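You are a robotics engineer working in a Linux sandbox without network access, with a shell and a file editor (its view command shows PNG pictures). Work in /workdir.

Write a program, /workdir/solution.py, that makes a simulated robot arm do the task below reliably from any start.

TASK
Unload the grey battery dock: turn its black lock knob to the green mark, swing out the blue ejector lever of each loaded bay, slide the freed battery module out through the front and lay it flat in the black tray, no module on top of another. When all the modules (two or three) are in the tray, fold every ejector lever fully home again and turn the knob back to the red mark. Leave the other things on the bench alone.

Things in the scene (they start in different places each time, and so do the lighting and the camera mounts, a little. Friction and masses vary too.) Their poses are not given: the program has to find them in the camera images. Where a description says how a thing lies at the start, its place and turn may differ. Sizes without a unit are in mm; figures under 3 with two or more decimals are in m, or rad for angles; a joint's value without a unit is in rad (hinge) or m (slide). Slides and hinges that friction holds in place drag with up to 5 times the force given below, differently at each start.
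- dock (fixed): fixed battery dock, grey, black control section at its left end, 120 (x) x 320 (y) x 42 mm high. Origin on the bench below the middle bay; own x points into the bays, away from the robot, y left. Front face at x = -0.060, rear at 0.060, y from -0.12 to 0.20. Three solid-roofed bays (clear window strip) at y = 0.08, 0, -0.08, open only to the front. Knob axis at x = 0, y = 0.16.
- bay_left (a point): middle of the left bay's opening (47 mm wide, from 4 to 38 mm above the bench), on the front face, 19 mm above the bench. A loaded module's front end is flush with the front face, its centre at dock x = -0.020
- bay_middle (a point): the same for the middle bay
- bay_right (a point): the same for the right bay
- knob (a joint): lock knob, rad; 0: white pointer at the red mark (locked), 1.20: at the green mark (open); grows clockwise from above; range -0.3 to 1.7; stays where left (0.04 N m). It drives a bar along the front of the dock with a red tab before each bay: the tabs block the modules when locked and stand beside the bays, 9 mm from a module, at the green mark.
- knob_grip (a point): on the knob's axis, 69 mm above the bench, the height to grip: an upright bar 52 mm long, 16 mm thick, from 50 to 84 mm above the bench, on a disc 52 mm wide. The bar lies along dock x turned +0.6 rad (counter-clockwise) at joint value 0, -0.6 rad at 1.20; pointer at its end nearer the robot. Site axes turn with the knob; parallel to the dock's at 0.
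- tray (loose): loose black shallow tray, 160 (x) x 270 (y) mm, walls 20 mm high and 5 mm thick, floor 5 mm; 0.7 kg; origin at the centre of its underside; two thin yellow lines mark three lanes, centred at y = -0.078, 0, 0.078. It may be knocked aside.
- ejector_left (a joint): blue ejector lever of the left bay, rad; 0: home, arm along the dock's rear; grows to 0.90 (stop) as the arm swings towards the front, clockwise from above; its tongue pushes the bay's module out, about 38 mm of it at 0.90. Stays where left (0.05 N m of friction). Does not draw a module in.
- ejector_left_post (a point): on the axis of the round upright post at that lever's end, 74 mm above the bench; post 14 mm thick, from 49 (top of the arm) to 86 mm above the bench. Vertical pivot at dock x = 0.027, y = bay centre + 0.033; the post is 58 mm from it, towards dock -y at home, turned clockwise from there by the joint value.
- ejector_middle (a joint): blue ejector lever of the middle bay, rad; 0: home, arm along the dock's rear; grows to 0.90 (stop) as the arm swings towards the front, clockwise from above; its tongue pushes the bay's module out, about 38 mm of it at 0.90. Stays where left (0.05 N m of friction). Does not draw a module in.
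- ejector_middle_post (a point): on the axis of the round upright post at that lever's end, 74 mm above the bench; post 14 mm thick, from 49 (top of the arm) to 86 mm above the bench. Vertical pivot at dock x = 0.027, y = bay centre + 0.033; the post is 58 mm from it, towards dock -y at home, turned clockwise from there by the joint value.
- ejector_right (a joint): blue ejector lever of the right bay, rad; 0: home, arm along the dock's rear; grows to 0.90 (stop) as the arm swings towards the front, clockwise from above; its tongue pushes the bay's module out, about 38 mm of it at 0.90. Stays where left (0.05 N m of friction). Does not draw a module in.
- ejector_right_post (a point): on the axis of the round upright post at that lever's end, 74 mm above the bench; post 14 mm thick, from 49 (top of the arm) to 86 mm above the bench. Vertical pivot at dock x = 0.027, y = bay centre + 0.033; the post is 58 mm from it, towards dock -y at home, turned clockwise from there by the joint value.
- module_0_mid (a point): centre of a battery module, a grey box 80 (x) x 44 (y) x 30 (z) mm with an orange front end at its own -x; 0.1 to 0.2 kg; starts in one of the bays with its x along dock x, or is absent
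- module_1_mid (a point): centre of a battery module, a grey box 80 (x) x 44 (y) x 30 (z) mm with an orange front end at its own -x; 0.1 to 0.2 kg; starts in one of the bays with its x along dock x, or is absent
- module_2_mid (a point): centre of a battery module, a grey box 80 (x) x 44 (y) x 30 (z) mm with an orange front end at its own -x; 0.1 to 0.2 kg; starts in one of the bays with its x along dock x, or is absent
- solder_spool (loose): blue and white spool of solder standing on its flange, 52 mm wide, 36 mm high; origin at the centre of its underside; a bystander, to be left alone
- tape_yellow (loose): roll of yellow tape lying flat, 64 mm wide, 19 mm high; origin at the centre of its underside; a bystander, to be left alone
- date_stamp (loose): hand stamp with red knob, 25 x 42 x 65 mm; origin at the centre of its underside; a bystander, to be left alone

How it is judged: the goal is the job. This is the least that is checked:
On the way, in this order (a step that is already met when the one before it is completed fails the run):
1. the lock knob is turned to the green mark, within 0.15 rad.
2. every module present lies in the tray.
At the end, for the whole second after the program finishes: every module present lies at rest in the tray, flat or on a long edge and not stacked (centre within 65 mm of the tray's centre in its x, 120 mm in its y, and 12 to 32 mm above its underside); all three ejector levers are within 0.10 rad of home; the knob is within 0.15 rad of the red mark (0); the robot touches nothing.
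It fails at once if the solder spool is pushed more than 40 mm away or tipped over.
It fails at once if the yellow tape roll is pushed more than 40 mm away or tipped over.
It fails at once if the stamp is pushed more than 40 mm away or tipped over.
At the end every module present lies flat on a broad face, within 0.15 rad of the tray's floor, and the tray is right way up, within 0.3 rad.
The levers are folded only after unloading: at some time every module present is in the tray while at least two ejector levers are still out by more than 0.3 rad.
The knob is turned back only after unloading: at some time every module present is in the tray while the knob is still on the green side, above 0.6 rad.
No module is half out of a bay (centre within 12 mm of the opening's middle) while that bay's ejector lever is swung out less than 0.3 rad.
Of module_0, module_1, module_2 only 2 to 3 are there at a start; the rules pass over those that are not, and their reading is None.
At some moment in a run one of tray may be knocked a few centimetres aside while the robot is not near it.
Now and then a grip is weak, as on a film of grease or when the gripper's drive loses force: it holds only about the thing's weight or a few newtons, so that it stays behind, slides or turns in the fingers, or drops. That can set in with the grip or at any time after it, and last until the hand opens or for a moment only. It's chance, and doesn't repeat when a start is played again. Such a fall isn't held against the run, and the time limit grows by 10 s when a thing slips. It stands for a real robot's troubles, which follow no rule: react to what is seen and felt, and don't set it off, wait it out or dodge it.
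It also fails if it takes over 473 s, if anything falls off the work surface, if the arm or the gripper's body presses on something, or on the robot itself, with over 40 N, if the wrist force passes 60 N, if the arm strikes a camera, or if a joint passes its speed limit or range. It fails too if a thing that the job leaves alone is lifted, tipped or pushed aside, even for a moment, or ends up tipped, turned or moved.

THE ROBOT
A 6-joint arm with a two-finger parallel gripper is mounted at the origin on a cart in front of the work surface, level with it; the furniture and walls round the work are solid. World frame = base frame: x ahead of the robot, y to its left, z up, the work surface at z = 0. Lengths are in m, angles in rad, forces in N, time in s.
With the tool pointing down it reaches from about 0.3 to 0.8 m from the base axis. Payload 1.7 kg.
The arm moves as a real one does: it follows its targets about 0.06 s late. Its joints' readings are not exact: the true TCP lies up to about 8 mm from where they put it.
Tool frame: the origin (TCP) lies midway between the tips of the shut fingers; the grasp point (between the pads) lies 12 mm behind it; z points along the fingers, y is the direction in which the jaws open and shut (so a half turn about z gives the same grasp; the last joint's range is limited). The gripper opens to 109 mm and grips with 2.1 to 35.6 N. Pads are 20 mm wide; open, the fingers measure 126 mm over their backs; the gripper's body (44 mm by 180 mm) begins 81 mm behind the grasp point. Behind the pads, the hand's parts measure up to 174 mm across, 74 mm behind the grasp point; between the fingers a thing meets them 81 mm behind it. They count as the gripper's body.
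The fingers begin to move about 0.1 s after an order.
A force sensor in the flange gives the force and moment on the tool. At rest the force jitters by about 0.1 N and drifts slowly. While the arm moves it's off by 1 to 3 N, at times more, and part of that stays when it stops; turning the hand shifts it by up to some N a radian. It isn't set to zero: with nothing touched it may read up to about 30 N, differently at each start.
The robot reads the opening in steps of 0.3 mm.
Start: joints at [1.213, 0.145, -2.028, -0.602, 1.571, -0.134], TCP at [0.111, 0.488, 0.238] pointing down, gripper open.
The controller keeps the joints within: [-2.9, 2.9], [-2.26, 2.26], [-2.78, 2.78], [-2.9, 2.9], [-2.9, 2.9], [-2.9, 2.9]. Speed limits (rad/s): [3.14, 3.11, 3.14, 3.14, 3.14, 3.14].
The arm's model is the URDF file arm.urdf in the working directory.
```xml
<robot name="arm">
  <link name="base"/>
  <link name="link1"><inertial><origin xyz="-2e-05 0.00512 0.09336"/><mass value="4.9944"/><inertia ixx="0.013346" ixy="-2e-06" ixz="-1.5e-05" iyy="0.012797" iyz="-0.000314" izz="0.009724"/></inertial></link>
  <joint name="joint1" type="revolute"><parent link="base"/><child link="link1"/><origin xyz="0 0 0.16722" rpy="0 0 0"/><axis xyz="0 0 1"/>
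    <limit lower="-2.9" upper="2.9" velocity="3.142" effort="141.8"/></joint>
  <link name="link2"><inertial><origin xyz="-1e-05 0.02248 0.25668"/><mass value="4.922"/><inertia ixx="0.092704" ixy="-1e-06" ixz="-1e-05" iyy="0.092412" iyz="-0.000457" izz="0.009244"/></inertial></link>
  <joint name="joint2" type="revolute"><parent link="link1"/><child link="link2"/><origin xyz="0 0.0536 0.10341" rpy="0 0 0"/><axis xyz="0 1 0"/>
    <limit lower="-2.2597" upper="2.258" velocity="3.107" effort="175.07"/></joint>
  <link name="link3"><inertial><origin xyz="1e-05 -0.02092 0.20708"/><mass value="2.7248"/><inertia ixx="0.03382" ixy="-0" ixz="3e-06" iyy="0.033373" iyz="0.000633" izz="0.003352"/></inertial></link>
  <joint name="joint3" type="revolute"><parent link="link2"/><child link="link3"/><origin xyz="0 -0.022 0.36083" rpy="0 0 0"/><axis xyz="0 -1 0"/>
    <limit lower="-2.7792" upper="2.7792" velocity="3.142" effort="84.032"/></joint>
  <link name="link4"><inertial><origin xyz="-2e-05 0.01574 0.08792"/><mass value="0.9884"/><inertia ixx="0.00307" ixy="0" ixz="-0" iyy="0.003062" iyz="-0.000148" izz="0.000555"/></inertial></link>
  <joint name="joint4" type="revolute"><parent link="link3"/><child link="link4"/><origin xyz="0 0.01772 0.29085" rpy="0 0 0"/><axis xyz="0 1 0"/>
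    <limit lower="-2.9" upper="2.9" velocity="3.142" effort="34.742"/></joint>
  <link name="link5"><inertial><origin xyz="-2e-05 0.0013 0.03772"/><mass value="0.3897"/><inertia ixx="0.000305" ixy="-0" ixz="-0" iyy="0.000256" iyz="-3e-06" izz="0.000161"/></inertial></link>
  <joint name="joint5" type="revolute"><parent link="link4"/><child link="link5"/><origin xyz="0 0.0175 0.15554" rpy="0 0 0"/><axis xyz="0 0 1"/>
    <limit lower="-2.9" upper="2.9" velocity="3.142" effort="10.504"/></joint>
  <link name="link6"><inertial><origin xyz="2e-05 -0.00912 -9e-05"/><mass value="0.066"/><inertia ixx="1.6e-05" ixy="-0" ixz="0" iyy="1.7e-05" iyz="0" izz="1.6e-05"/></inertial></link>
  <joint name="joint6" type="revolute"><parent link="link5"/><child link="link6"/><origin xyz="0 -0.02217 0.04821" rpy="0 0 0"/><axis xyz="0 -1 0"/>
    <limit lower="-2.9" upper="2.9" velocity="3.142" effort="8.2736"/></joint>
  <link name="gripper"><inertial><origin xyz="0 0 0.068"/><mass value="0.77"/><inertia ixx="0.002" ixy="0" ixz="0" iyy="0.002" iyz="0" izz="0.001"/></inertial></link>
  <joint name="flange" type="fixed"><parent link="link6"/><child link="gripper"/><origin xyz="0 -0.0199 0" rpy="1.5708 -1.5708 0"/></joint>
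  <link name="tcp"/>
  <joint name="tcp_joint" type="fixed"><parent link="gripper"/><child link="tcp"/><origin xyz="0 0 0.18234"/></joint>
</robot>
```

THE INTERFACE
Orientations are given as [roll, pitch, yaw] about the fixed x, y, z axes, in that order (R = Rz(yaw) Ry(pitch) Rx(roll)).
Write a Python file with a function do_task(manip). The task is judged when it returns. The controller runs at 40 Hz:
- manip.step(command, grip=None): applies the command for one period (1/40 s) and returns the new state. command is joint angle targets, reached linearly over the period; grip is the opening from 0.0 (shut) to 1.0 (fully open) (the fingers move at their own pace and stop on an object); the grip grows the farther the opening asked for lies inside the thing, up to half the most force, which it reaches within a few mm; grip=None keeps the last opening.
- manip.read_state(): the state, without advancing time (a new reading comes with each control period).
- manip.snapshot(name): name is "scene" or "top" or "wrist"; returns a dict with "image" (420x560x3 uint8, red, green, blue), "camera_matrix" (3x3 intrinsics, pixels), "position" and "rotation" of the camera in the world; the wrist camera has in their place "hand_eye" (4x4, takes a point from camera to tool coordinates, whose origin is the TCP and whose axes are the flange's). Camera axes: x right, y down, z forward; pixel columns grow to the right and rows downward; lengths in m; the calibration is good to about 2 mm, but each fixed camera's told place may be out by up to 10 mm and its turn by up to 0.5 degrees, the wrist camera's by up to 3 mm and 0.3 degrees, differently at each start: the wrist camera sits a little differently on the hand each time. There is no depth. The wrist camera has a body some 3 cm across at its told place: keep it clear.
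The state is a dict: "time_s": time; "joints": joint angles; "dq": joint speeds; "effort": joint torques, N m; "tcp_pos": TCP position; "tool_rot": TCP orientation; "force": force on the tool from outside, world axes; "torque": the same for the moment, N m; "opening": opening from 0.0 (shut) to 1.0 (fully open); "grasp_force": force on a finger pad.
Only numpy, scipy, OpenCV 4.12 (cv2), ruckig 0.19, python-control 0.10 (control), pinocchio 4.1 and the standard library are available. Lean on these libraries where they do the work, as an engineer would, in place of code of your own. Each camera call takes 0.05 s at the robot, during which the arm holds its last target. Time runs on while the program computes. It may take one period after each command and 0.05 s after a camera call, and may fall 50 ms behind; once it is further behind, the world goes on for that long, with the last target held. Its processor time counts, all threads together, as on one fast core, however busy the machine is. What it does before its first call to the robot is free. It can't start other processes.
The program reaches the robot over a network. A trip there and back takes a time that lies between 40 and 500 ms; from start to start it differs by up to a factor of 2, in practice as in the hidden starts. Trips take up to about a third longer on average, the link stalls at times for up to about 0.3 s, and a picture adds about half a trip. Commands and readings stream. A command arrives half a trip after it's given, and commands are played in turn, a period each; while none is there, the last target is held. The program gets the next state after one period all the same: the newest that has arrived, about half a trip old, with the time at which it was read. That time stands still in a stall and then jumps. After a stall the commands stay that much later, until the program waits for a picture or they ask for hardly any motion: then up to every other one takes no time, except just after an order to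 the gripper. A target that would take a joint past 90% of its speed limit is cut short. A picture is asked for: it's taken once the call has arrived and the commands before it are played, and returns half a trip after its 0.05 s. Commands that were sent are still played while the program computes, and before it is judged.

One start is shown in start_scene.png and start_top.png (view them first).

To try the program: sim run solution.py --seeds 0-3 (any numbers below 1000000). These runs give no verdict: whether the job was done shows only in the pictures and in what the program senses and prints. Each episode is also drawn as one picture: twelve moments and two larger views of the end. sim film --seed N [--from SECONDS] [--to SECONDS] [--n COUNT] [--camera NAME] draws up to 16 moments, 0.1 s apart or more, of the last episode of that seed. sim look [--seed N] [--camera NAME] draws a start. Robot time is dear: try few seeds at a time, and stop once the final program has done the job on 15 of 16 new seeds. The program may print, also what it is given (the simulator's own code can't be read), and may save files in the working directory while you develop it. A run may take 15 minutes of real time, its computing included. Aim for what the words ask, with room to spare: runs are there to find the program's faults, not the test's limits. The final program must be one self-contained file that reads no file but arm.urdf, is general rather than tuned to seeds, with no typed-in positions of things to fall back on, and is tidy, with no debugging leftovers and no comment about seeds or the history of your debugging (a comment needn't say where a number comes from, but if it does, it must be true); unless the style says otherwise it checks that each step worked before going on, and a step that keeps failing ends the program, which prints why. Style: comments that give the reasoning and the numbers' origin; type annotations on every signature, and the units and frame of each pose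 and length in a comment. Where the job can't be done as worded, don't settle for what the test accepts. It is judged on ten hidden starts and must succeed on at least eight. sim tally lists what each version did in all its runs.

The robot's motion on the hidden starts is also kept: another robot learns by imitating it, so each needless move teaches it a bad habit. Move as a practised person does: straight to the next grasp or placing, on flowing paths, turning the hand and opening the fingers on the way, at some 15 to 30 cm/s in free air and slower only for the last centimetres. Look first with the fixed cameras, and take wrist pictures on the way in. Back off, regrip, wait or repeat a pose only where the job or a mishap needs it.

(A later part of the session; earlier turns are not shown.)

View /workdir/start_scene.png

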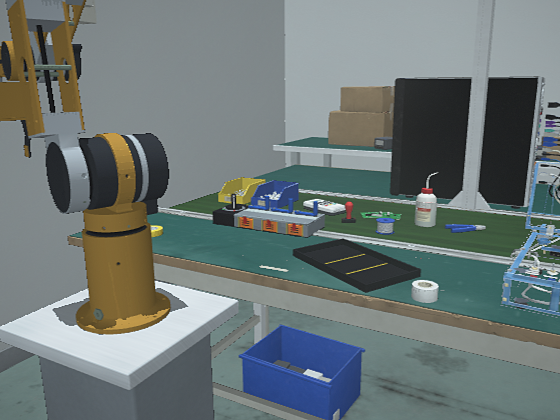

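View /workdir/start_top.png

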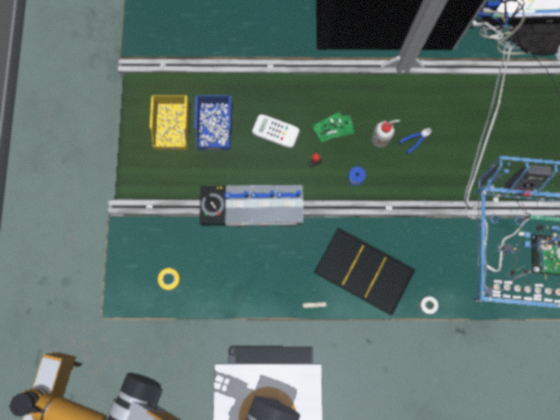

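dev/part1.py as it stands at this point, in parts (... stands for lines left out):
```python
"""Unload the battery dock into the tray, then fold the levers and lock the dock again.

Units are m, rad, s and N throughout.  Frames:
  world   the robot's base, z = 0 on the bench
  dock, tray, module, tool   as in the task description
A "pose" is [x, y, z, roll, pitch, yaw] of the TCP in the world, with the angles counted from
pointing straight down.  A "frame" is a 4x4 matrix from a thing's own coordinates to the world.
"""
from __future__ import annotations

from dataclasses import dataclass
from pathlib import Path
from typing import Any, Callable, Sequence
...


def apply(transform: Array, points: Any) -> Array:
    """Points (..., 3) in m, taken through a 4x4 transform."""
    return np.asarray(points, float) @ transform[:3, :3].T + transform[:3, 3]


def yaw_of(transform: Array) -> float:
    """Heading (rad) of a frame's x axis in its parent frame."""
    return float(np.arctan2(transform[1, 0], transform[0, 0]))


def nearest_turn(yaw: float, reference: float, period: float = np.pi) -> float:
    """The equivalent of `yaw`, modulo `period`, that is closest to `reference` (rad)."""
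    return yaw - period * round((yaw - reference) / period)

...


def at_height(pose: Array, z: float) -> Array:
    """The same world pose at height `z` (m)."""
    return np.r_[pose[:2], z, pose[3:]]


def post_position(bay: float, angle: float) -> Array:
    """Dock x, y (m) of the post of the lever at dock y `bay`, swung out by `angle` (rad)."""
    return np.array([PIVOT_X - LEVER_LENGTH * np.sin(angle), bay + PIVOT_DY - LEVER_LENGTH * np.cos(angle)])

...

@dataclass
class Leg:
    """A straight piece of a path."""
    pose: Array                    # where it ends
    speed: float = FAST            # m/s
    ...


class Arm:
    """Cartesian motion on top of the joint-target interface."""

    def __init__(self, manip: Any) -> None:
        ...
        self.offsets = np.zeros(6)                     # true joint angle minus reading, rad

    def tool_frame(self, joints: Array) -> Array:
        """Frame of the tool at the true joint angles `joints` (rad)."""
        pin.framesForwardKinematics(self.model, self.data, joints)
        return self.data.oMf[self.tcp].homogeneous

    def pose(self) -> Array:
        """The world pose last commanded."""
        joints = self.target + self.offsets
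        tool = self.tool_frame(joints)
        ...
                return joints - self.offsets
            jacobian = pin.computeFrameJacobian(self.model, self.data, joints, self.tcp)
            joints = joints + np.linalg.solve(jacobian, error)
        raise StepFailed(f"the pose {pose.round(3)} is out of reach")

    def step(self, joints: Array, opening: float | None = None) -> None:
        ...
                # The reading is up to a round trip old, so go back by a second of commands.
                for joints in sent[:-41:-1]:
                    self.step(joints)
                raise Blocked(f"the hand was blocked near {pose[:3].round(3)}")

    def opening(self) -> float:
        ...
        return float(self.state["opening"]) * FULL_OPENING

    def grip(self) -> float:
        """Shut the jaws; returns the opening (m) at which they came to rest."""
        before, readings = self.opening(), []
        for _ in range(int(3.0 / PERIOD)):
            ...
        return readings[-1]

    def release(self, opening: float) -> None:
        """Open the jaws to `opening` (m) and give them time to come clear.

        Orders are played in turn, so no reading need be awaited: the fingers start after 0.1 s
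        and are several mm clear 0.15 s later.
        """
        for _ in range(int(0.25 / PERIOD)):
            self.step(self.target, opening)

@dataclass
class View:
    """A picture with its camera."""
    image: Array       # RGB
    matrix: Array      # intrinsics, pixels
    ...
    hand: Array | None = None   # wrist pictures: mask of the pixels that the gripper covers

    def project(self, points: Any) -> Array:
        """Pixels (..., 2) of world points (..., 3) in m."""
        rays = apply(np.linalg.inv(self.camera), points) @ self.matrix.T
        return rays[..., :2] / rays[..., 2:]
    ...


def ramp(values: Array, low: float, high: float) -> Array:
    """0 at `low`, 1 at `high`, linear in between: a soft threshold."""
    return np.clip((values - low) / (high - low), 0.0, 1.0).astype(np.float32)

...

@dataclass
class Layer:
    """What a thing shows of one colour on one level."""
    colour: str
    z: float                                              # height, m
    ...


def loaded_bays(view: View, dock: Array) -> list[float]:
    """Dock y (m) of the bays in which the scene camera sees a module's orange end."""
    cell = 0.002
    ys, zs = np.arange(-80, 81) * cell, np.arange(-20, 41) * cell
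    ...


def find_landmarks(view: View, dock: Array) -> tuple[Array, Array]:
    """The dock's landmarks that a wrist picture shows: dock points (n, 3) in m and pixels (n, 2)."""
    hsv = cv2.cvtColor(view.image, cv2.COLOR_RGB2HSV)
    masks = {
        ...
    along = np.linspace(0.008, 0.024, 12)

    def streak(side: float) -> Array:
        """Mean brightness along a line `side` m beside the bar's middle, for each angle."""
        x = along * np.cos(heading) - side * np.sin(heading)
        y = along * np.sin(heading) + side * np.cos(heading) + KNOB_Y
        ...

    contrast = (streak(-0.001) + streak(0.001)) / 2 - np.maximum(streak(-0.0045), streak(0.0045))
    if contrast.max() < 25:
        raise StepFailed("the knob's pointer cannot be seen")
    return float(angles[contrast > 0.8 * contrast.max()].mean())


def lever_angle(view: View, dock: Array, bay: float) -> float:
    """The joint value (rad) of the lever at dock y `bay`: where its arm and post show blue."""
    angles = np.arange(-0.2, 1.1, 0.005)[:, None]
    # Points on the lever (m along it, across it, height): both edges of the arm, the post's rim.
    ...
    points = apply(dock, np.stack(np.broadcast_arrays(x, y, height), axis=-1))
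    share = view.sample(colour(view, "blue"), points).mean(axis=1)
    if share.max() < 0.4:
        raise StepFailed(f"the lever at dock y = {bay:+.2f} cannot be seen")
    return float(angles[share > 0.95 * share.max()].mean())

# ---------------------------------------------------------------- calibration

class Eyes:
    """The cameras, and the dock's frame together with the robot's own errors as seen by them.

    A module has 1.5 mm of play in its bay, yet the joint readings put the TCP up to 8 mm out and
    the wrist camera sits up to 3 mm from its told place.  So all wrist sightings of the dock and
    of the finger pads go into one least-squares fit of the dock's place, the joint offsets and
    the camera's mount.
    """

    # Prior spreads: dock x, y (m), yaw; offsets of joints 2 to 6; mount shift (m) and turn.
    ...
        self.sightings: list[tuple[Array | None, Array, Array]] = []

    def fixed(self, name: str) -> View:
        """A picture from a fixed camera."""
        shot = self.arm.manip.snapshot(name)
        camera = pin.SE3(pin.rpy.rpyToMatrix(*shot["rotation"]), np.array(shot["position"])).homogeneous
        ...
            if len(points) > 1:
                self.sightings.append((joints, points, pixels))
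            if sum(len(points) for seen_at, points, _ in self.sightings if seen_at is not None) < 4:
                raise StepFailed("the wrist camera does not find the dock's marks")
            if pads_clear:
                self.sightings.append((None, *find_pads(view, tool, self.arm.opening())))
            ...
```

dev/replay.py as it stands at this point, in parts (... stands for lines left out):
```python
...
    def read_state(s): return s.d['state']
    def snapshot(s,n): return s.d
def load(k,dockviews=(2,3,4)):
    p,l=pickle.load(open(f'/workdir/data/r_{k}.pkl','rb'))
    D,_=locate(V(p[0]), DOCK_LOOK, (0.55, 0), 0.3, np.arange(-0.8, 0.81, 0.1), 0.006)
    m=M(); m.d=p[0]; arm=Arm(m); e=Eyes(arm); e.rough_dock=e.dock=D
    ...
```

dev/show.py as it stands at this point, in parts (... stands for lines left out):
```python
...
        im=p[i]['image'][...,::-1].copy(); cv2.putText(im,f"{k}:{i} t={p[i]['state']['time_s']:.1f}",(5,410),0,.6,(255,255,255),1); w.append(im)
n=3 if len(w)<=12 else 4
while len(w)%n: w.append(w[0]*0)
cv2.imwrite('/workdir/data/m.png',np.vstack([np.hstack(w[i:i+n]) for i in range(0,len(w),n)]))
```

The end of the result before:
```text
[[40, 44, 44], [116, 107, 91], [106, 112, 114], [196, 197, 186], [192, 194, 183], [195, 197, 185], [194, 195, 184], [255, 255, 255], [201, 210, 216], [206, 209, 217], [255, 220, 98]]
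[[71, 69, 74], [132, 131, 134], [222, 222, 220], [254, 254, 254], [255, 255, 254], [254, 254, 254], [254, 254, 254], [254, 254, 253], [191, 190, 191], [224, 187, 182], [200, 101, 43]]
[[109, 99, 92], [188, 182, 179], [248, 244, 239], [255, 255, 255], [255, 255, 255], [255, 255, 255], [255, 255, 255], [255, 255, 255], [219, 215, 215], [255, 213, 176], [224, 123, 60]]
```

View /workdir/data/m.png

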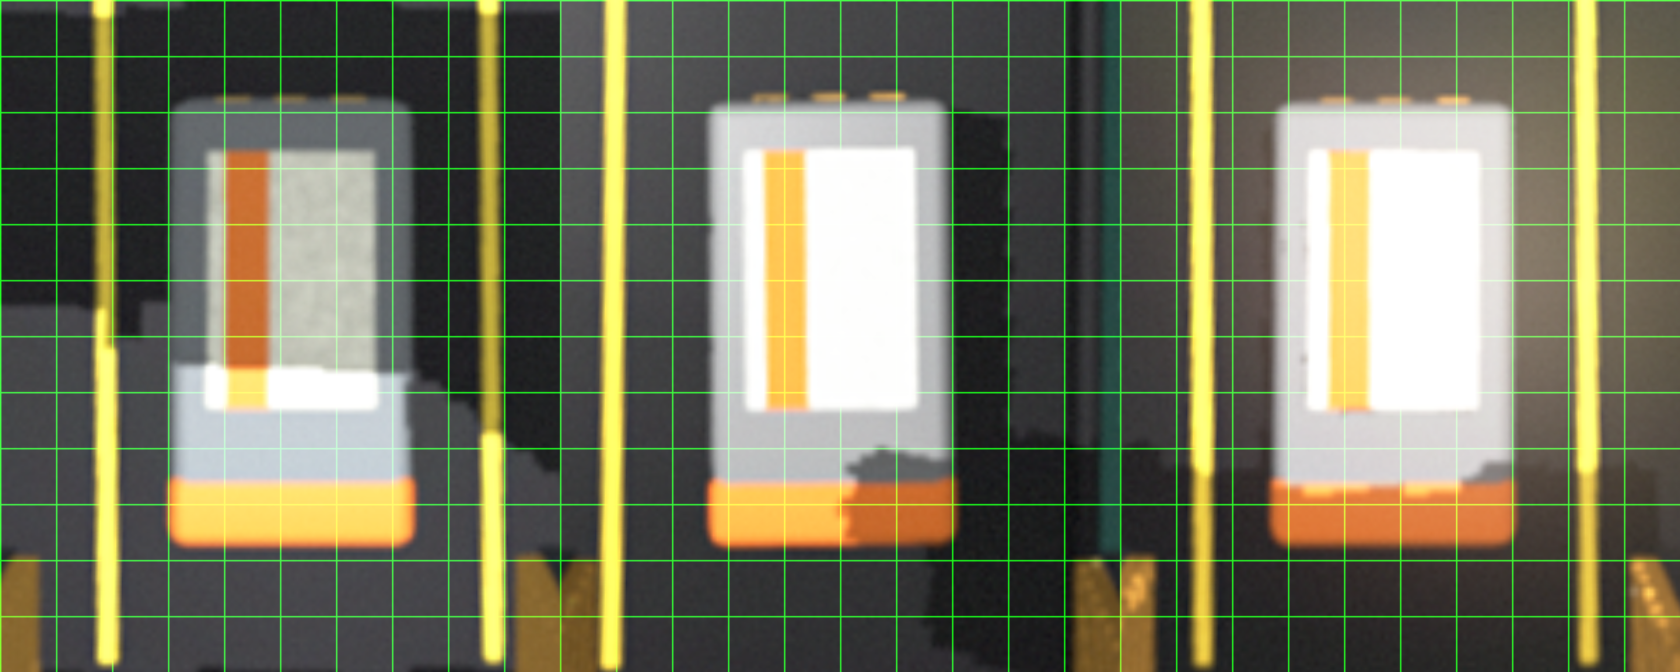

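```bash
cd /workdir; cat > solution.py <<'E'
"""Unload the battery dock into the tray, then fold the levers and lock the dock again.

Units are m, rad, s and N throughout.  The world frame is the robot's base, with z = 0 on the
bench; the dock, tray, module and tool frames are those of the task description.
A "frame" is a 4x4 matrix from a thing's own coordinates to the world, unless another parent is
named.  A "pose" is [x, y, z, roll, pitch, yaw] of the TCP in the world, with the angles counted
from pointing straight down.

The fixed cameras give the rough layout.  Wrist pictures, taken where the hand passes anyway,
refine it for the next step and check the last one.
"""
from __future__ import annotations

from dataclasses import dataclass, field
from itertools import product
from typing import Any, Callable, Sequence

import cv2
import numpy as np
import pinocchio as pin
import ruckig
from scipy.optimize import least_squares, minimize

Array = np.ndarray
cv2.setNumThreads(1)

# ---- From the task description (m, rad, s) ----
PERIOD = 1 / 40
FULL_OPENING = 0.109
GRASP_DEPTH = 0.012                        # the grasp point lies this far behind the TCP
FINGER_HALF_WIDTH = 0.010                  # along tool x
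FINGER_THICKNESS = 0.0085                  # (126 mm over the backs - 109 mm) / 2
BAYS = (0.08, 0.0, -0.08)                  # dock y of the left, middle and right bay
DOCK_Y = (-0.12, 0.20)                     # dock y of the right and left end
FRONT_X, ROOF_Z, BAY_FLOOR_Z = -0.060, 0.042, 0.004   # dock frame
KNOB_Y, KNOB_TOP_Z, KNOB_THICKNESS = 0.16, 0.084, 0.016
KNOB_LOCKED, KNOB_OPEN = 0.0, 1.2
KNOB_BAR_YAW = 0.6                         # the bar's turn in the dock frame when locked
PIVOT_X, PIVOT_DY = 0.027, 0.033           # lever pivot: dock x, and y from the bay's centre
LEVER_LENGTH, LEVER_Z, LEVER_STOP = 0.058, 0.049, 0.90
POST_RADIUS, POST_TOP_Z = 0.007, 0.086
EJECTED = 0.038                            # a lever pushes its module out this far
MODULE = np.array([0.080, 0.044, 0.030])
TRAY = np.array([0.160, 0.270, 0.020])
TRAY_WALL = TRAY_FLOOR_Z = 0.005
LANES = (-0.078, 0.0, 0.078)               # tray y

# ---- Measured in wrist pictures (m) ----
LANDMARKS = (                              # centres of the dock's coloured details, dock frame
    ("red", (-0.0287, 0.1404, 0.0428)),
    ("green", (-0.0287, 0.1796, 0.0428)),
    ("lamp", (0.053, 0.145, 0.0425)),
    ("lamp", (0.053, 0.135, 0.0425)),
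    *(("cap", (PIVOT_X, y + PIVOT_DY, 0.050)) for y in BAYS),
)
LOCK_BAR_X = -0.066                        # dock x of the lock bar's front edge
PAD_CENTRE = (0.0015, -0.0175)             # middle of a pad's outline: tool y beyond the jaw, tool z
ORANGE_END_X = -0.028                      # module x up to which it is orange all round
STRIPE_X, STRIPE_Y = (-0.016, 0.032), (0.004, 0.0115)   # orange stripe on its top, module frame

# ---- Motion ----
FAST, CAREFUL = 0.28, 0.10                 # m/s: free air; between things and drawing a module
PUSHING, LANDING = 0.07, 0.03              # m/s: against a lever; the last centimetre down
ACCELERATION, JERK = 0.9, 7.0              # m/s^2, m/s^3
TURN_RADIUS = 0.15                         # m/rad: a turn is timed like a path at this radius
JAW_PLAY = 0.016                           # m by which the open jaws are wider than the thing
ABOVE_DOCK_Z = 0.102                       # TCP height (m) that clears posts and knob by 16 mm
LOOK_Z = 0.11                              # TCP height (m) for a close look at a module
CARRY_Z = 0.085                            # TCP height (m): a module dangling by its end clears the tray
DRAWN_X = -0.137                           # dock x of the TCP: a module held by its end is 9 mm clear
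PUSH_YAW = -LEVER_STOP / 2                 # dock frame: tool x along the chord of a post's arc
FORCE_LIMIT = 35.0                         # N; no step needs that much, and the run fails at 60
TRIES = 5                                  # of any one step


class StepFailed(Exception):
    """The job cannot go on; the message says why."""


class Blocked(Exception):
    """The hand met too much force and has drawn back."""


# ---------------------------------------------------------------- geometry

def frame(position: Sequence[float], yaw: float = 0.0, pitch: float = 0.0, roll: float = 0.0) -> Array:
    """Frame at `position` (m) with the given turns (rad), all in its parent frame."""
    return pin.SE3(pin.rpy.rpyToMatrix(float(roll), float(pitch), float(yaw)), np.array(position, float)).homogeneous


def apply(transform: Array, points: Any) -> Array:
    """Points (..., 3) in m, taken through a 4x4 transform."""
    return np.asarray(points, float) @ transform[:3, :3].T + transform[:3, 3]


def within(parent: Array, child: Array) -> Array:
    """The frame `child` expressed in the frame `parent`."""
    return np.linalg.inv(parent) @ child


def yaw_of(transform: Array) -> float:
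    """Heading (rad) of a frame's x axis in its parent frame."""
    return float(np.arctan2(transform[1, 0], transform[0, 0]))


def nearest_turn(yaw: float, reference: float, period: float = np.pi) -> float:
    """The equivalent of `yaw`, modulo `period`, that is closest to `reference` (rad)."""
    return yaw - period * round((yaw - reference) / period)


def pose_in(parent: Array, x: float, y: float, z: float, yaw: float = 0.0) -> Array:
    """World pose of an upright hand whose place (m) and turn (rad) are given in the level frame `parent`."""
    return np.r_[apply(parent, (x, y, z)), 0.0, 0.0, yaw_of(parent) + yaw]


def at_height(pose: Array, z: float) -> Array:
    """The same world pose at height `z` (m)."""
    return np.r_[pose[:2], z, pose[3:]]


def tool_at(pose: Array) -> Array:
    """Frame of the tool at a world pose."""
    return frame(pose[:3], pose[5], pose[4], pose[3] + np.pi)


def corners(size: Array) -> Array:
    """The corners (8, 3) in m of a box of `size` about its centre."""
    return np.array(list(product((-0.5, 0.5), repeat=3))) * size


def gap_to_box(points: Array, box: Array, size: Array) -> float:
    """Least distance (m) from world `points` to the box of `size` centred in the frame `box`; negative inside."""
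    excess = np.abs(apply(np.linalg.inv(box), points)) - size / 2
    return float((np.linalg.norm(np.maximum(excess, 0), axis=1) + np.minimum(excess.max(axis=1), 0)).min())


def dock_box(dock: Array) -> tuple[Array, Array]:
    """The dock with its lock bar as a box: frame of the centre, size (m)."""
    low, high = np.array([LOCK_BAR_X, DOCK_Y[0], 0.0]), np.array([-FRONT_X, DOCK_Y[1], ROOF_Z])
    return dock @ frame((low + high) / 2), high - low


def tray_walls(tray: Array) -> list[tuple[Array, Array]]:
    """The tray's four walls as boxes: frame of the centre, size (m)."""
    walls = []
    for axis, side in product((0, 1), (-1, 1)):
        centre, size = np.array([0.0, 0.0, TRAY[2] / 2]), TRAY.copy()
        centre[axis], size[axis] = side * (TRAY[axis] - TRAY_WALL) / 2, TRAY_WALL
        walls.append((tray @ frame(centre), size))
    return walls


def module_in_bay(dock: Array, bay: float, out: float) -> Array:
    """Frame of a module that stands `out` m out of the bay at dock y `bay`."""
    return dock @ frame((FRONT_X - out + MODULE[0] / 2, bay, BAY_FLOOR_Z + MODULE[2] / 2))


def tilt_of(module: Array) -> float:
    """Angle (rad) between a module's broad faces and the bench."""
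    return float(np.arccos(min(abs(module[2, 2]), 1.0)))


def post_position(bay: float, angle: float) -> Array:
    """Dock x, y (m) of the post of the lever at dock y `bay`, swung out by `angle` (rad)."""
    return np.array([PIVOT_X - LEVER_LENGTH * np.sin(angle), bay + PIVOT_DY - LEVER_LENGTH * np.cos(angle)])


# ---------------------------------------------------------------- the arm

@dataclass
class Leg:
    """A straight piece of a path."""
    pose: Array                    # world pose at which it ends
    speed: float = FAST            # m/s
    blend: float = 0.0             # the next leg sets off this far (m) before the end
    opening: float | None = None   # jaw opening (m) ordered as the leg sets off


class Arm:
    """Cartesian motion on top of the joint-target interface."""

    def __init__(self, manip: Any) -> None:
        self.model = pin.buildModelFromUrdf("arm.urdf")
        self.data = self.model.createData()
        self.tcp = self.model.getFrameId("tcp")
        self.manip = manip
        self.state = manip.read_state()
        self.target = np.array(self.state["joints"])   # last joint command, rad
        self.free_force = self.state["force"]          # the reading with nothing touched, N
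        self.offsets = np.zeros(6)                     # true joint angle minus reading, rad

    def tool_frame(self, joints: Array) -> Array:
        """Frame of the tool at the true joint angles `joints` (rad)."""
        pin.framesForwardKinematics(self.model, self.data, joints)
        return self.data.oMf[self.tcp].homogeneous

    def tool(self) -> Array:
        """Frame of the tool at the last reading."""
        return self.tool_frame(self.state["joints"] + self.offsets)

    def opening(self) -> float:
        """The jaw opening (m) at the last reading."""
        return float(self.state["opening"]) * FULL_OPENING

    def pose(self) -> Array:
        """The world pose last commanded."""
        joints = self.target + self.offsets
        tool = self.tool_frame(joints)
        roll, pitch, yaw = pin.rpy.matrixToRpy(tool[:3, :3] * [1, -1, -1])
        # Pointing down, yaw is joint 1 minus joint 6; counting it that way keeps it unwrapped.
        return np.r_[tool[:3, 3], roll, pitch, nearest_turn(yaw, joints[0] - joints[5], 2 * np.pi)]

    def solve(self, pose: Array, start: Array) -> Array | None:
        """Joint command (rad) for a world pose, by Newton's method from the nearby command `start`."""
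        goal = pin.SE3(tool_at(pose))
        joints = start + self.offsets
        for _ in range(20):
            pin.framesForwardKinematics(self.model, self.data, joints)
            error = pin.log6(self.data.oMf[self.tcp].actInv(goal)).vector
            if np.abs(error).max() < 1e-6:
                return joints - self.offsets if (np.abs(joints) < self.model.upperPositionLimit - 0.05).all() else None
            joints = joints + np.linalg.solve(pin.computeFrameJacobian(self.model, self.data, joints, self.tcp), error)
        return None

    def can_lean_to(self, pose: Array) -> bool:
        """Whether a world pose is in reach with joint 4, which sinks as the hand leans, above the dock's posts."""
        joints: Array | None = self.target
        for between in np.linspace(self.pose(), pose, 8)[1:]:
            joints = self.solve(between, joints)
            if joints is None:
                return False
        return bool(self.data.oMi[4].translation[2] > 0.115)

    def step(self, joints: Array, opening: float | None = None) -> None:
        """One control period towards `joints` (rad) and `opening` (m)."""
        self.target = joints
        self.state = self.manip.step(joints, None if opening is None else min(opening / FULL_OPENING, 1.0))

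    @staticmethod
    def profile(length: float, speed: float) -> Array:
        """Share of a leg (`length` m, at most `speed` m/s) covered after each period, from rest to rest."""
        request, motion = ruckig.InputParameter(1), ruckig.Trajectory(1)
        request.target_position = [length]
        request.max_velocity, request.max_acceleration, request.max_jerk = [speed], [ACCELERATION], [JERK]
        ruckig.Ruckig(1).calculate(request, motion)
        times = np.arange(1, int(motion.duration / PERIOD) + 2) * PERIOD
        return np.array([motion.at_time(min(t, motion.duration))[0][0] for t in times]) / length

    def plan(self, legs: Sequence[Leg]) -> tuple[Array, dict[int, float]]:
        """World poses, one per period, and the jaw orders (m) by period.

        Each leg is a rest-to-rest move.  Adding them up with some overlap in time rounds the
        corners, so that the hand flows through without stopping.
        """
        start = previous = self.pose()
        pieces, orders, begin = [], {}, 0
        for leg in legs:
            change = leg.pose - previous
            length = max(np.linalg.norm(change[:3]), TURN_RADIUS * np.linalg.norm(change[3:]), 1e-5)
            share = self.profile(length, leg.speed)
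            pieces.append((begin, share, change))
            if leg.opening is not None:
                orders[begin] = leg.opening
            begin += int(np.searchsorted(share, max(1 - leg.blend / length, 0.5) - 1e-9)) + 1
            previous = leg.pose
        ticks = np.arange(max(first + len(share) for first, share, _ in pieces))
        path = start + sum(np.outer(np.interp(ticks - first, np.arange(len(share)), share, left=0.0), change)
                           for first, share, change in pieces)
        return path, orders

    def step_to(self, pose: Array, opening: float | None = None) -> None:
        """One control period towards a world pose close by and `opening` (m)."""
        joints = self.solve(pose, self.target)
        if joints is None:
            raise StepFailed(f"the pose {pose.round(3)} is out of reach")
        self.step(joints, opening)

    def move(self, *legs: Leg, holding: float = 0.0) -> Array | None:
        """Follow the legs; on too much force, retrace the last stretch and raise Blocked.

        `holding` is the width (m) of the thing in the jaws.  If they close well past it the thing
        is gone: the hand brakes, and the frame that the tool had at that moment is returned.
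        """
        path, orders = self.plan(legs)
        sent = [self.target]
        for tick, pose in enumerate(path):
            self.step_to(pose, orders.get(tick))
            sent.append(self.target)
            if np.linalg.norm(self.state["force"] - self.free_force) > FORCE_LIMIT:
                # The reading is up to a round trip old, so go back by 0.75 s of commands.
                for joints in sent[:-31:-1]:
                    self.step(joints)
                raise Blocked(f"the hand was blocked near {pose[:3].round(3)}")
            if self.opening() < holding - 0.008:
                lost_at = self.tool()
                # Run on along the path ever more slowly; 0.3 s keeps to ACCELERATION from FAST.
                for later in tick + np.cumsum(np.linspace(1, 0, 13)[1:-1]):
                    self.step_to(np.array([np.interp(later, np.arange(len(path)), column) for column in path.T]))
                return lost_at
        return None

    def grip(self) -> float:
        """Shut the jaws; returns the opening (m) at which they came to rest."""
        before, readings = self.opening(), []
        for _ in range(int(3.0 / PERIOD)):
            self.step(self.target, 0.0)
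            readings.append((self.state["time_s"], self.opening()))
            # The readings' own clock is used, as it stands still while the link stalls.
            recent = [opening for time, opening in readings if time >= readings[-1][0] - 0.06]
            pressing = self.state["grasp_force"] > 1.0 or self.opening() < 0.002
            if pressing and np.ptp(recent) < 0.0004 and self.opening() < before - 0.002:
                break
        return self.opening()

    def release(self, opening: float) -> None:
        """Open the jaws to `opening` (m) and give them time to come clear.

        Orders are played in turn, so no reading need be awaited: the fingers start after 0.1 s
        and are several mm clear 0.15 s later.
        """
        for _ in range(round(0.25 / PERIOD)):
            self.step(self.target, opening)


# ---------------------------------------------------------------- pictures

def ramp(values: Array, low: float, high: float) -> Array:
    """0 at `low`, 1 at `high`, linear in between: a soft threshold."""
    return np.clip((values - low) / (high - low), 0.0, 1.0).astype(np.float32)


@dataclass
class View:
    """A picture with its camera."""
    image: Array                   # RGB
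    matrix: Array                  # intrinsics, pixels
    camera: Array                  # frame of the camera
    hand: Array | None = None      # wrist pictures: mask of the pixels that the gripper covers
    colours: dict[str, Array] = field(default_factory=dict)

    def project(self, points: Any) -> Array:
        """Pixels (..., 2) of world points (..., 3) in m."""
        rays = (np.asarray(points) - self.camera[:3, 3]) @ self.camera[:3, :3] @ self.matrix.T
        return rays[..., :2] / rays[..., 2:]

    def sample(self, feature: Array, points: Array) -> Array:
        """Values of a per-pixel map at world points (rows, columns, 3) in m; 0 outside the picture."""
        return cv2.remap(feature, self.project(points).astype(np.float32), None, cv2.INTER_LINEAR)

    def on_plane(self, pixels: Any, z: float) -> Array:
        """World points (n, 3) in m where the rays through `pixels` (n, 2) reach height `z` (m)."""
        rays = np.c_[pixels, np.ones(len(pixels))] @ np.linalg.inv(self.matrix).T @ self.camera[:3, :3].T
        return self.camera[:3, 3] + rays * ((z - self.camera[2, 3]) / rays[:, 2:])

    def plan_view(self, feature: Array, grid: Array, size: tuple[int, int]) -> Array:
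        """A per-pixel map resampled on a plane; `grid` (4x3) takes (column, row, 1) to the world (m)."""
        homography = self.matrix @ within(self.camera, grid)[:3]
        return cv2.warpPerspective(feature, homography, size, flags=cv2.INTER_LINEAR | cv2.WARP_INVERSE_MAP)

    def outline(self, *bodies: Array) -> Array:
        """Mask of the pixels covered by convex bodies, each given by its world corners (n, 3) in m."""
        mask = np.zeros(self.image.shape[:2], np.uint8)
        for body in bodies:
            if ((body - self.camera[:3, 3]) @ self.camera[:3, 2] > 0.01).all():
                cv2.fillConvexPoly(mask, cv2.convexHull(np.rint(self.project(body)).astype(np.int32)), 1)
        return mask > 0

    def colour(self, name: str) -> Array:
        """Per-pixel degree (0 to 1) of a colour; 0 on the gripper."""
        if name not in self.colours:
            self.colours[name] = colour_map(self.image, name)
            if self.hand is not None:
                self.colours[name][self.hand] = 0.0
        return self.colours[name]


def colour_map(image: Array, name: str) -> Array:
    """Per-pixel degree (0 to 1) of a colour in an RGB picture.

    Ratios of channels are used, as shadows and the cameras' exposure scale all three alike.
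    """
    red, green, blue = cv2.split(image.astype(np.float32) + 4.0)   # the 4 tames noise in the dark
    if name == "blue":
        return ramp((blue - np.maximum(red, green)) / blue, 0.10, 0.30)
    if name == "red":
        return ramp((red - green) / red, 0.3, 0.5) * ramp((green - blue) / red, 0.18, 0.08)
    if name in ("yellow", "orange"):
        # Where red is clipped, orange drifts towards yellow, and the border between them with it.
        yellowish = ramp(green / red - 0.19 * ramp(red, 245, 256), 0.70, 0.78)
        if name == "yellow":
            return yellowish * ramp((np.minimum(red, green) - blue) / np.maximum(red, green), 0.12, 0.40)
        return (1 - yellowish) * ramp((red - blue) / red, 0.3, 0.45) * ramp((green - blue) / red, 0.08, 0.18)
    # Greys are told apart by their brightness beside that of the lit green bench.
    greenness = (green - red) / green
    bench = green[::6, ::6][greenness[::6, ::6] > 0.25]
    brightness = green / (np.percentile(bench, 80) if bench.size > 50 else 120.0)
    neutral = ramp(greenness, 0.22, 0.10) * ramp((red - blue) / red, 0.30, 0.15)
    low, high = {"pale": (0.8, 1.1), "grey": (0.45, 0.65), "black": (1.1, 0.8)}[name]
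    return neutral * ramp(brightness, low, high)


def blobs(mask: Array, smallest: float, largest: float, fill: float = 0.0) -> Array:
    """Centres (n, 2) of the blobs whose area in pixels is in range and fills enough of a square round them."""
    _, _, stats, centres = cv2.connectedComponentsWithStats(mask.astype(np.uint8))
    width, height, area = stats[1:, 2], stats[1:, 3], stats[1:, 4]
    return centres[1:][(area > smallest) & (area < largest) & (area > fill * np.maximum(width, height) ** 2)]


# ---------------------------------------------------------------- finding the dock and the tray

@dataclass
class Layer:
    """What a thing shows of one colour on one level."""
    colour: str
    z: float                                                      # height, m
    patches: Sequence[tuple[float, float, float, float, float]]   # x, y, length, width (m, own frame), weight


# From above, the dock is a pale roof with a black end and a row of three blue levers.
# Patches with a negative weight ask for the colour to stop there.
DOCK_LOOK = (
    Layer("pale", ROOF_Z, [(-0.02, 0.0, 0.08, 0.24, 1.0), (0.052, 0.0, 0.016, 0.24, 0.3),
                           (-0.07, 0.0, 0.02, 0.24, -0.3), (0.07, 0.0, 0.02, 0.24, -0.3),
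                           (0.0, -0.13, 0.12, 0.02, -0.2), (0.0, KNOB_Y, 0.12, 0.08, -0.5)]),
    Layer("black", ROOF_Z, [(0.0, KNOB_Y, 0.12, 0.08, 0.5)]),
    Layer("blue", LEVER_Z, [(PIVOT_X, 0.004, 0.014, 0.235, 1.5), (PIVOT_X, 0.004, 0.07, 0.235, -1.5)]),
)
# The tray is a black rectangle with two yellow lines between the lanes.
TRAY_LOOK = (
    Layer("yellow", TRAY_FLOOR_Z, [patch for y in (-0.039, 0.039)
                                   for patch in ((0.0, y, 0.14, 0.006, 1.0), (0.0, y, 0.16, 0.03, -1.0))]),
    Layer("black", TRAY[2], [patch for side in (-1, 1) for patch in (
        (side * 0.074, 0.0, 0.012, 0.27, 0.4), (side * 0.086, 0.0, 0.012, 0.27, -0.4),
        (0.0, side * 0.129, 0.16, 0.012, 0.2), (0.0, side * 0.141, 0.16, 0.012, -0.2))]),
)


def match(view: View, layers: Sequence[Layer], centre: Sequence[float], reach: float,
          yaws: Array, cell: float) -> tuple[Array, float]:
    """Best level frame of a thing within `reach` m of the world x, y `centre`, and its score.

    The picture is resampled on each layer's plane in cells of `cell` m, turned by each of the
    `yaws` (rad), and correlated with the layer's patches.  A patch adds its weight times the mean
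    of the colour over it.
    """
    extent = np.max([(abs(x) + a / 2, abs(y) + b / 2) for layer in layers for x, y, a, b, _ in layer.patches], axis=0)
    half = np.ceil(extent / cell).astype(int) + 1
    xs, ys = (np.arange(-n, n + 1) * cell for n in half)
    shifts = int(np.ceil(reach / cell))
    corner = -(half + shifts) * cell
    size = (int(2 * (half[0] + shifts) + 1), int(2 * (half[1] + shifts) + 1))
    planes = []
    for layer in layers:
        kernel = np.zeros((len(ys), len(xs)), np.float32)
        for x, y, length, width, weight in layer.patches:
            cover = np.outer(ramp(width / 2 - np.abs(ys - y), -cell / 2, cell / 2),
                             ramp(length / 2 - np.abs(xs - x), -cell / 2, cell / 2))
            kernel += weight * cover / cover.sum()
        grid = np.array([[cell, 0, corner[0]], [0, cell, corner[1]], [0, 0, layer.z], [0, 0, 1]])
        planes.append((view.colour(layer.colour), grid, kernel))
    best_score, best = -np.inf, np.eye(4)
    for yaw in yaws:
        turned = frame((centre[0], centre[1], 0.0), yaw)
        total = sum(cv2.matchTemplate(view.plan_view(feature, turned @ grid, size), kernel, cv2.TM_CCORR)
                    for feature, grid, kernel in planes)
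        _, score, _, (column, row) = cv2.minMaxLoc(total)
        if score > best_score:
            best_score, best = score, turned @ frame(((column - shifts) * cell, (row - shifts) * cell, 0.0))
    return best, best_score


def locate(view: View, layers: Sequence[Layer], centre: Sequence[float], reach: float,
           yaws: Array, cell: float) -> tuple[Array, float]:
    """`match`, repeated more finely round its first answer."""
    rough, _ = match(view, layers, centre, reach, yaws, cell)
    finer = yaw_of(rough) + np.linspace(-0.75, 0.75, 7) * (yaws[1] - yaws[0])
    return match(view, layers, rough[:2, 3], 1.5 * cell, finer, cell / 3)


def loaded_bays(view: View, dock: Array) -> list[float]:
    """Dock y (m) of the bays in which the scene camera sees a module's orange end."""
    cell = 0.002
    ys, zs = np.arange(-80, 81) * cell, np.arange(-20, 41) * cell
    face = apply(dock, np.stack(np.broadcast_arrays(FRONT_X, ys[None, :], zs[:, None]), axis=-1))
    window = (round(MODULE[1] / cell), round(MODULE[2] / cell))
    orange, red = (cv2.blur(view.sample(view.colour(name), face), window) for name in ("orange", "red"))
    # The cameras' told poses may shift the face by some 3 cm, so line the three bays up with the
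    # red tabs and orange ends first.  Less than half a bay's pitch is searched each way.
    columns = np.rint((np.array(BAYS) - ys[0]) / cell).astype(int)
    _, row, shift = max(((orange + red)[row, columns + shift].sum(), row, shift)
                        for row in range(14, 46) for shift in range(-19, 20))
    shares = orange[row, columns + shift]
    return [bay for bay, share in zip(BAYS, shares) if share > max(0.4 * shares.max(), 0.1)]


def find_landmarks(view: View, dock: Array) -> tuple[Array, Array]:
    """The dock's landmarks that a wrist picture shows: dock points (n, 3) in m and pixels (n, 2)."""
    hsv = cv2.cvtColor(view.image, cv2.COLOR_RGB2HSV)
    masks = {
        "red": view.colour("red") > 0.5,
        "green": cv2.inRange(hsv, (60, 90, 40), (76, 255, 255)),
        "lamp": cv2.inRange(hsv, (24, 70, 60), (36, 255, 255)),
        "cap": view.colour("blue") < 0.5,   # white holes in the levers' blue hubs
    }
    # Each landmark covers some 40 to 60 mm^2; a cap that a post partly hides is not round.
    scale = (view.matrix[0, 0] / (view.camera[2, 3] - LEVER_Z)) ** 2
    found = {name: blobs(mask, 25e-6 * scale, 90e-6 * scale, 0.66 if name == "cap" else 0.3)
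             for name, mask in masks.items()}
    pairs = [(index, pixel, (spot - apply(dock, point))[:2])
             for index, (name, point) in enumerate(LANDMARKS)
             for pixel, spot in zip(found[name], view.on_plane(found[name], point[2]))]
    pairs = [pair for pair in pairs if np.linalg.norm(pair[2]) < 0.04]
    # True pairings all show about the same shift from where the landmark was expected.
    best: dict[int, Array] = {}
    best_votes = 0.0
    for _, _, shift in pairs:
        farthest_first = sorted(((float(np.linalg.norm(other - shift)), index, pixel) for index, pixel, other in pairs),
                                key=lambda item: -item[0])
        agreeing = {index: (gap, pixel) for gap, index, pixel in farthest_first if gap < 0.007}
        votes = sum(1 - gap / 0.02 for gap, _ in agreeing.values())
        if votes > best_votes:
            best_votes, best = votes, {index: pixel for index, (_, pixel) in agreeing.items()}
    return (np.array([LANDMARKS[index][1] for index in best]).reshape(-1, 3),
            np.array(list(best.values())).reshape(-1, 2))


def find_pads(view: View, tool: Array, opening: float) -> tuple[Array, Array]:
    """The finger pads, `opening` m apart, that a wrist picture shows: tool points (n, 3) in m and pixels (n, 2)."""
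    mask = cv2.inRange(cv2.cvtColor(view.image, cv2.COLOR_RGB2HSV), (11, 90, 40), (23, 255, 255))
    centres = blobs(cv2.morphologyEx(mask, cv2.MORPH_OPEN, np.ones((3, 3))), 600, 1300)
    pads = np.array([(0.0, side * (opening / 2 + PAD_CENTRE[0]), PAD_CENTRE[1]) for side in (-1, 1)])
    gaps = np.linalg.norm(view.project(apply(tool, pads))[:, None] - centres, axis=2)
    pad_index, blob_index = np.nonzero(gaps < 14)   # pixels; the mount's errors come to some 9
    return pads[pad_index], centres[blob_index]


def knob_angle(view: View, dock: Array) -> float:
    """The knob's joint value (rad): where the white pointer lies on top of the black bar."""
    angles = np.arange(-0.3, 1.7, 0.005)
    brightness = view.image.min(axis=2).astype(np.float32)
    heading = (KNOB_BAR_YAW - angles)[:, None] + np.pi
    along = np.linspace(0.008, 0.024, 12)   # m from the axis

    def streak(side: float) -> Array:
        """Mean brightness along a line `side` m beside the bar's middle, for each angle."""
        x = along * np.cos(heading) - side * np.sin(heading)
        y = along * np.sin(heading) + side * np.cos(heading) + KNOB_Y
        return view.sample(brightness, apply(dock, np.stack([x, y, np.full_like(x, KNOB_TOP_Z)], -1))).mean(axis=1)

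    contrast = (streak(-0.001) + streak(0.001)) / 2 - np.maximum(streak(-0.0045), streak(0.0045))
    if contrast.max() < 25:
        raise StepFailed("the knob's pointer cannot be seen")
    return float(angles[contrast > 0.8 * contrast.max()].mean())


def lever_angle(view: View, dock: Array, bay: float) -> float:
    """The joint value (rad) of the lever at dock y `bay`: where its arm and post show blue."""
    angles = np.arange(-0.2, 1.1, 0.005)[:, None]
    # Points (m along the lever, across it, high) just inside the arm's edges and the post's rim.
    ring = np.linspace(0, 2 * np.pi, 16, endpoint=False)
    along = np.r_[np.tile(np.linspace(0.015, 0.05, 8), 2), LEVER_LENGTH + 0.0065 * np.cos(ring)]
    across = np.r_[np.repeat([-0.006, 0.006], 8), 0.0065 * np.sin(ring)]
    height = np.repeat([LEVER_Z - 0.002, POST_TOP_Z], 16)
    x = PIVOT_X - along * np.sin(angles) + across * np.cos(angles)
    y = bay + PIVOT_DY - along * np.cos(angles) - across * np.sin(angles)
    points = apply(dock, np.stack(np.broadcast_arrays(x, y, height), axis=-1))
    share = view.sample(view.colour("blue"), points).mean(axis=1)
    if share.max() < 0.25:
        raise StepFailed(f"the lever at dock y = {bay:+.2f} cannot be seen")
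    return float(angles[share > 0.95 * share.max()].mean())


# ---------------------------------------------------------------- finding a module

def module_surface() -> tuple[Array, Array, Array]:
    """The module's skin in cells of about 4 mm: centres (m), normals scaled by area (m^2), whether orange."""
    edges = [np.linspace(-0.5, 0.5, 21) * MODULE[0],
             np.r_[np.linspace(-MODULE[1] / 2, STRIPE_Y[0], 7), np.mean(STRIPE_Y), np.linspace(STRIPE_Y[1], MODULE[1] / 2, 4)],
             np.linspace(-0.5, 0.5, 8) * MODULE[2]]
    centres, normals = [], []
    for axis, side in product(range(3), (-1, 1)):
        spans = [[(side * MODULE[axis] / 2, 1.0)] if other == axis else list(zip((e[1:] + e[:-1]) / 2, np.diff(e)))
                 for other, e in enumerate(edges)]
        for cell in product(*spans):
            centres.append([middle for middle, _ in cell])
            normals.append(side * np.eye(3)[axis] * np.prod([width for _, width in cell]))
    x, y, z = np.transpose(centres)
    stripe = (z > 0.499 * MODULE[2]) & (STRIPE_X[0] < x) & (x < STRIPE_X[1]) & (STRIPE_Y[0] < y) & (y < STRIPE_Y[1])
    return np.array(centres), np.array(normals), (x < ORANGE_END_X) | stripe


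SKIN, SKIN_NORMALS, SKIN_ORANGE = module_surface()


class ModuleFinder:
    """Scores guesses of a module's frame against one wrist picture."""

    def __init__(self, view: View, hidden: Array) -> None:
        """`hidden` masks the pixels that tell nothing, as they show other known things."""
        self.view = view
        seen = (~(hidden | view.hand)).astype(np.float32)
        self.orange = view.colour("orange") * seen
        # Evidence for a pixel being the orange or the grey part.  Orange weighs three times as
        # much, for a shaded module is no brighter than the lit tray.
        layers = [1.5 * (2 * self.orange - seen), (view.colour("grey") - 0.5) * seen - 0.5 * self.orange, seen]
        self.evidence = cv2.GaussianBlur(cv2.merge(layers), (0, 0), 1.5)

    def cells(self, module: Array) -> tuple[Array, Array]:
        """For each skin cell, the solid angle that it fills (0 if turned away) and the evidence there."""
        rays = apply(np.linalg.inv(module), self.view.camera[:3, 3]) - SKIN
        angle = np.maximum((rays * SKIN_NORMALS).sum(axis=1), 0) / (rays * rays).sum(axis=1) ** 1.5
        return angle, self.view.sample(self.evidence, apply(module, SKIN)[None])[0]

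    def score(self, module: Array) -> float:
        """The evidence summed over the pixels that a module in the frame `module` would cover."""
        angle, evidence = self.cells(module)
        return float(angle @ np.where(SKIN_ORANGE, evidence[:, 0], evidence[:, 1])) * self.view.matrix[0, 0] ** 2

    def confirms(self, module: Array, share: float) -> bool:
        """Whether at least `share` of what should be orange is, over at least 150 pixels."""
        angle, evidence = self.cells(module)
        pixels = angle[SKIN_ORANGE] * self.view.matrix[0, 0] ** 2
        seen = pixels @ evidence[SKIN_ORANGE, 2]
        return bool(seen > 150 and (pixels @ evidence[SKIN_ORANGE, 0] / 1.5 + seen) / 2 > share * seen)

    def refine(self, build: Callable[[Array], Array], start: Sequence[float], steps: Sequence[float]) -> Array:
        """The parameters near `start` whose frame, by `build`, scores best; `steps` are their first strides."""
        strides = np.array(steps)
        result = minimize(lambda scaled: -self.score(build(start + scaled * strides)), np.zeros(len(strides)),
                          method="Nelder-Mead",
                          options={"initial_simplex": np.eye(len(strides) + 1, len(strides), -1),
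                                   "xatol": 0.1, "fatol": np.inf, "maxfev": 50 * len(strides)})
        return start + result.x * strides

    def near(self, expected: Array) -> Array | None:
        """Frame of a module that lies flat, label up, within 12 mm and 0.15 rad of the frame `expected`."""
        def build(shift: Array) -> Array:
            """`expected` moved by x, y (m) and yaw (rad) in its own frame."""
            return expected @ frame((shift[0], shift[1], 0.0), shift[2])

        shift = self.refine(build, np.zeros(3), (0.004, 0.003, 0.05))
        close = np.linalg.norm(shift[:2]) < 0.012 and abs(shift[2]) < 0.15
        return build(shift) if close and self.confirms(build(shift), 0.65) else None

    def in_bay(self, dock: Array, bay: float, farthest: float) -> Array:
        """Best frame of a module that stands up to `farthest` m out of the bay at dock y `bay`."""
        return max((module_in_bay(dock, bay, out) for out in np.arange(0.010, farthest, 0.001)), key=self.score)

    def in_hand(self, tool: Array, held: Array) -> Array | None:
        """A module's frame in the tool, given that it was gripped as `held` and may have slid or swung since."""
        def build(slip: Array) -> Array:
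            """The module slid by tool x, z (m) and swung (rad) about the line between the pads."""
            return tool @ frame((slip[0], 0.0, slip[1] - GRASP_DEPTH), pitch=slip[2]) @ frame((0, 0, GRASP_DEPTH)) @ held

        guesses = [np.array(guess) for guess in product((0.0, 0.01), (0.0, 0.01), np.arange(-8, 9) * 0.2)]
        guesses.sort(key=lambda guess: -self.score(build(guess)))
        slip = max((self.refine(build, guess, (0.003, 0.003, 0.08)) for guess in guesses[:2]),
                   key=lambda candidate: self.score(build(candidate)))
        if not self.confirms(build(slip), 0.5):
            return None
        # Less than this is within what one picture can tell.
        unmoved = np.abs(slip[:2]).max() < 0.004 and abs(slip[2]) < 0.1
        return held if unmoved else within(tool, build(slip))

    def fallen(self, dock: Array, tray: Array) -> Array | None:
        """Frame of a module that lies on any face, or leans, on the bench or in the tray."""
        def build(place: Array, face: Array) -> Array:
            """The module turned as `face`, then put at world x, y (m), yaw and two leans (rad), and let down."""
            module = frame((place[0], place[1], 0.0), *place[2:]) @ face
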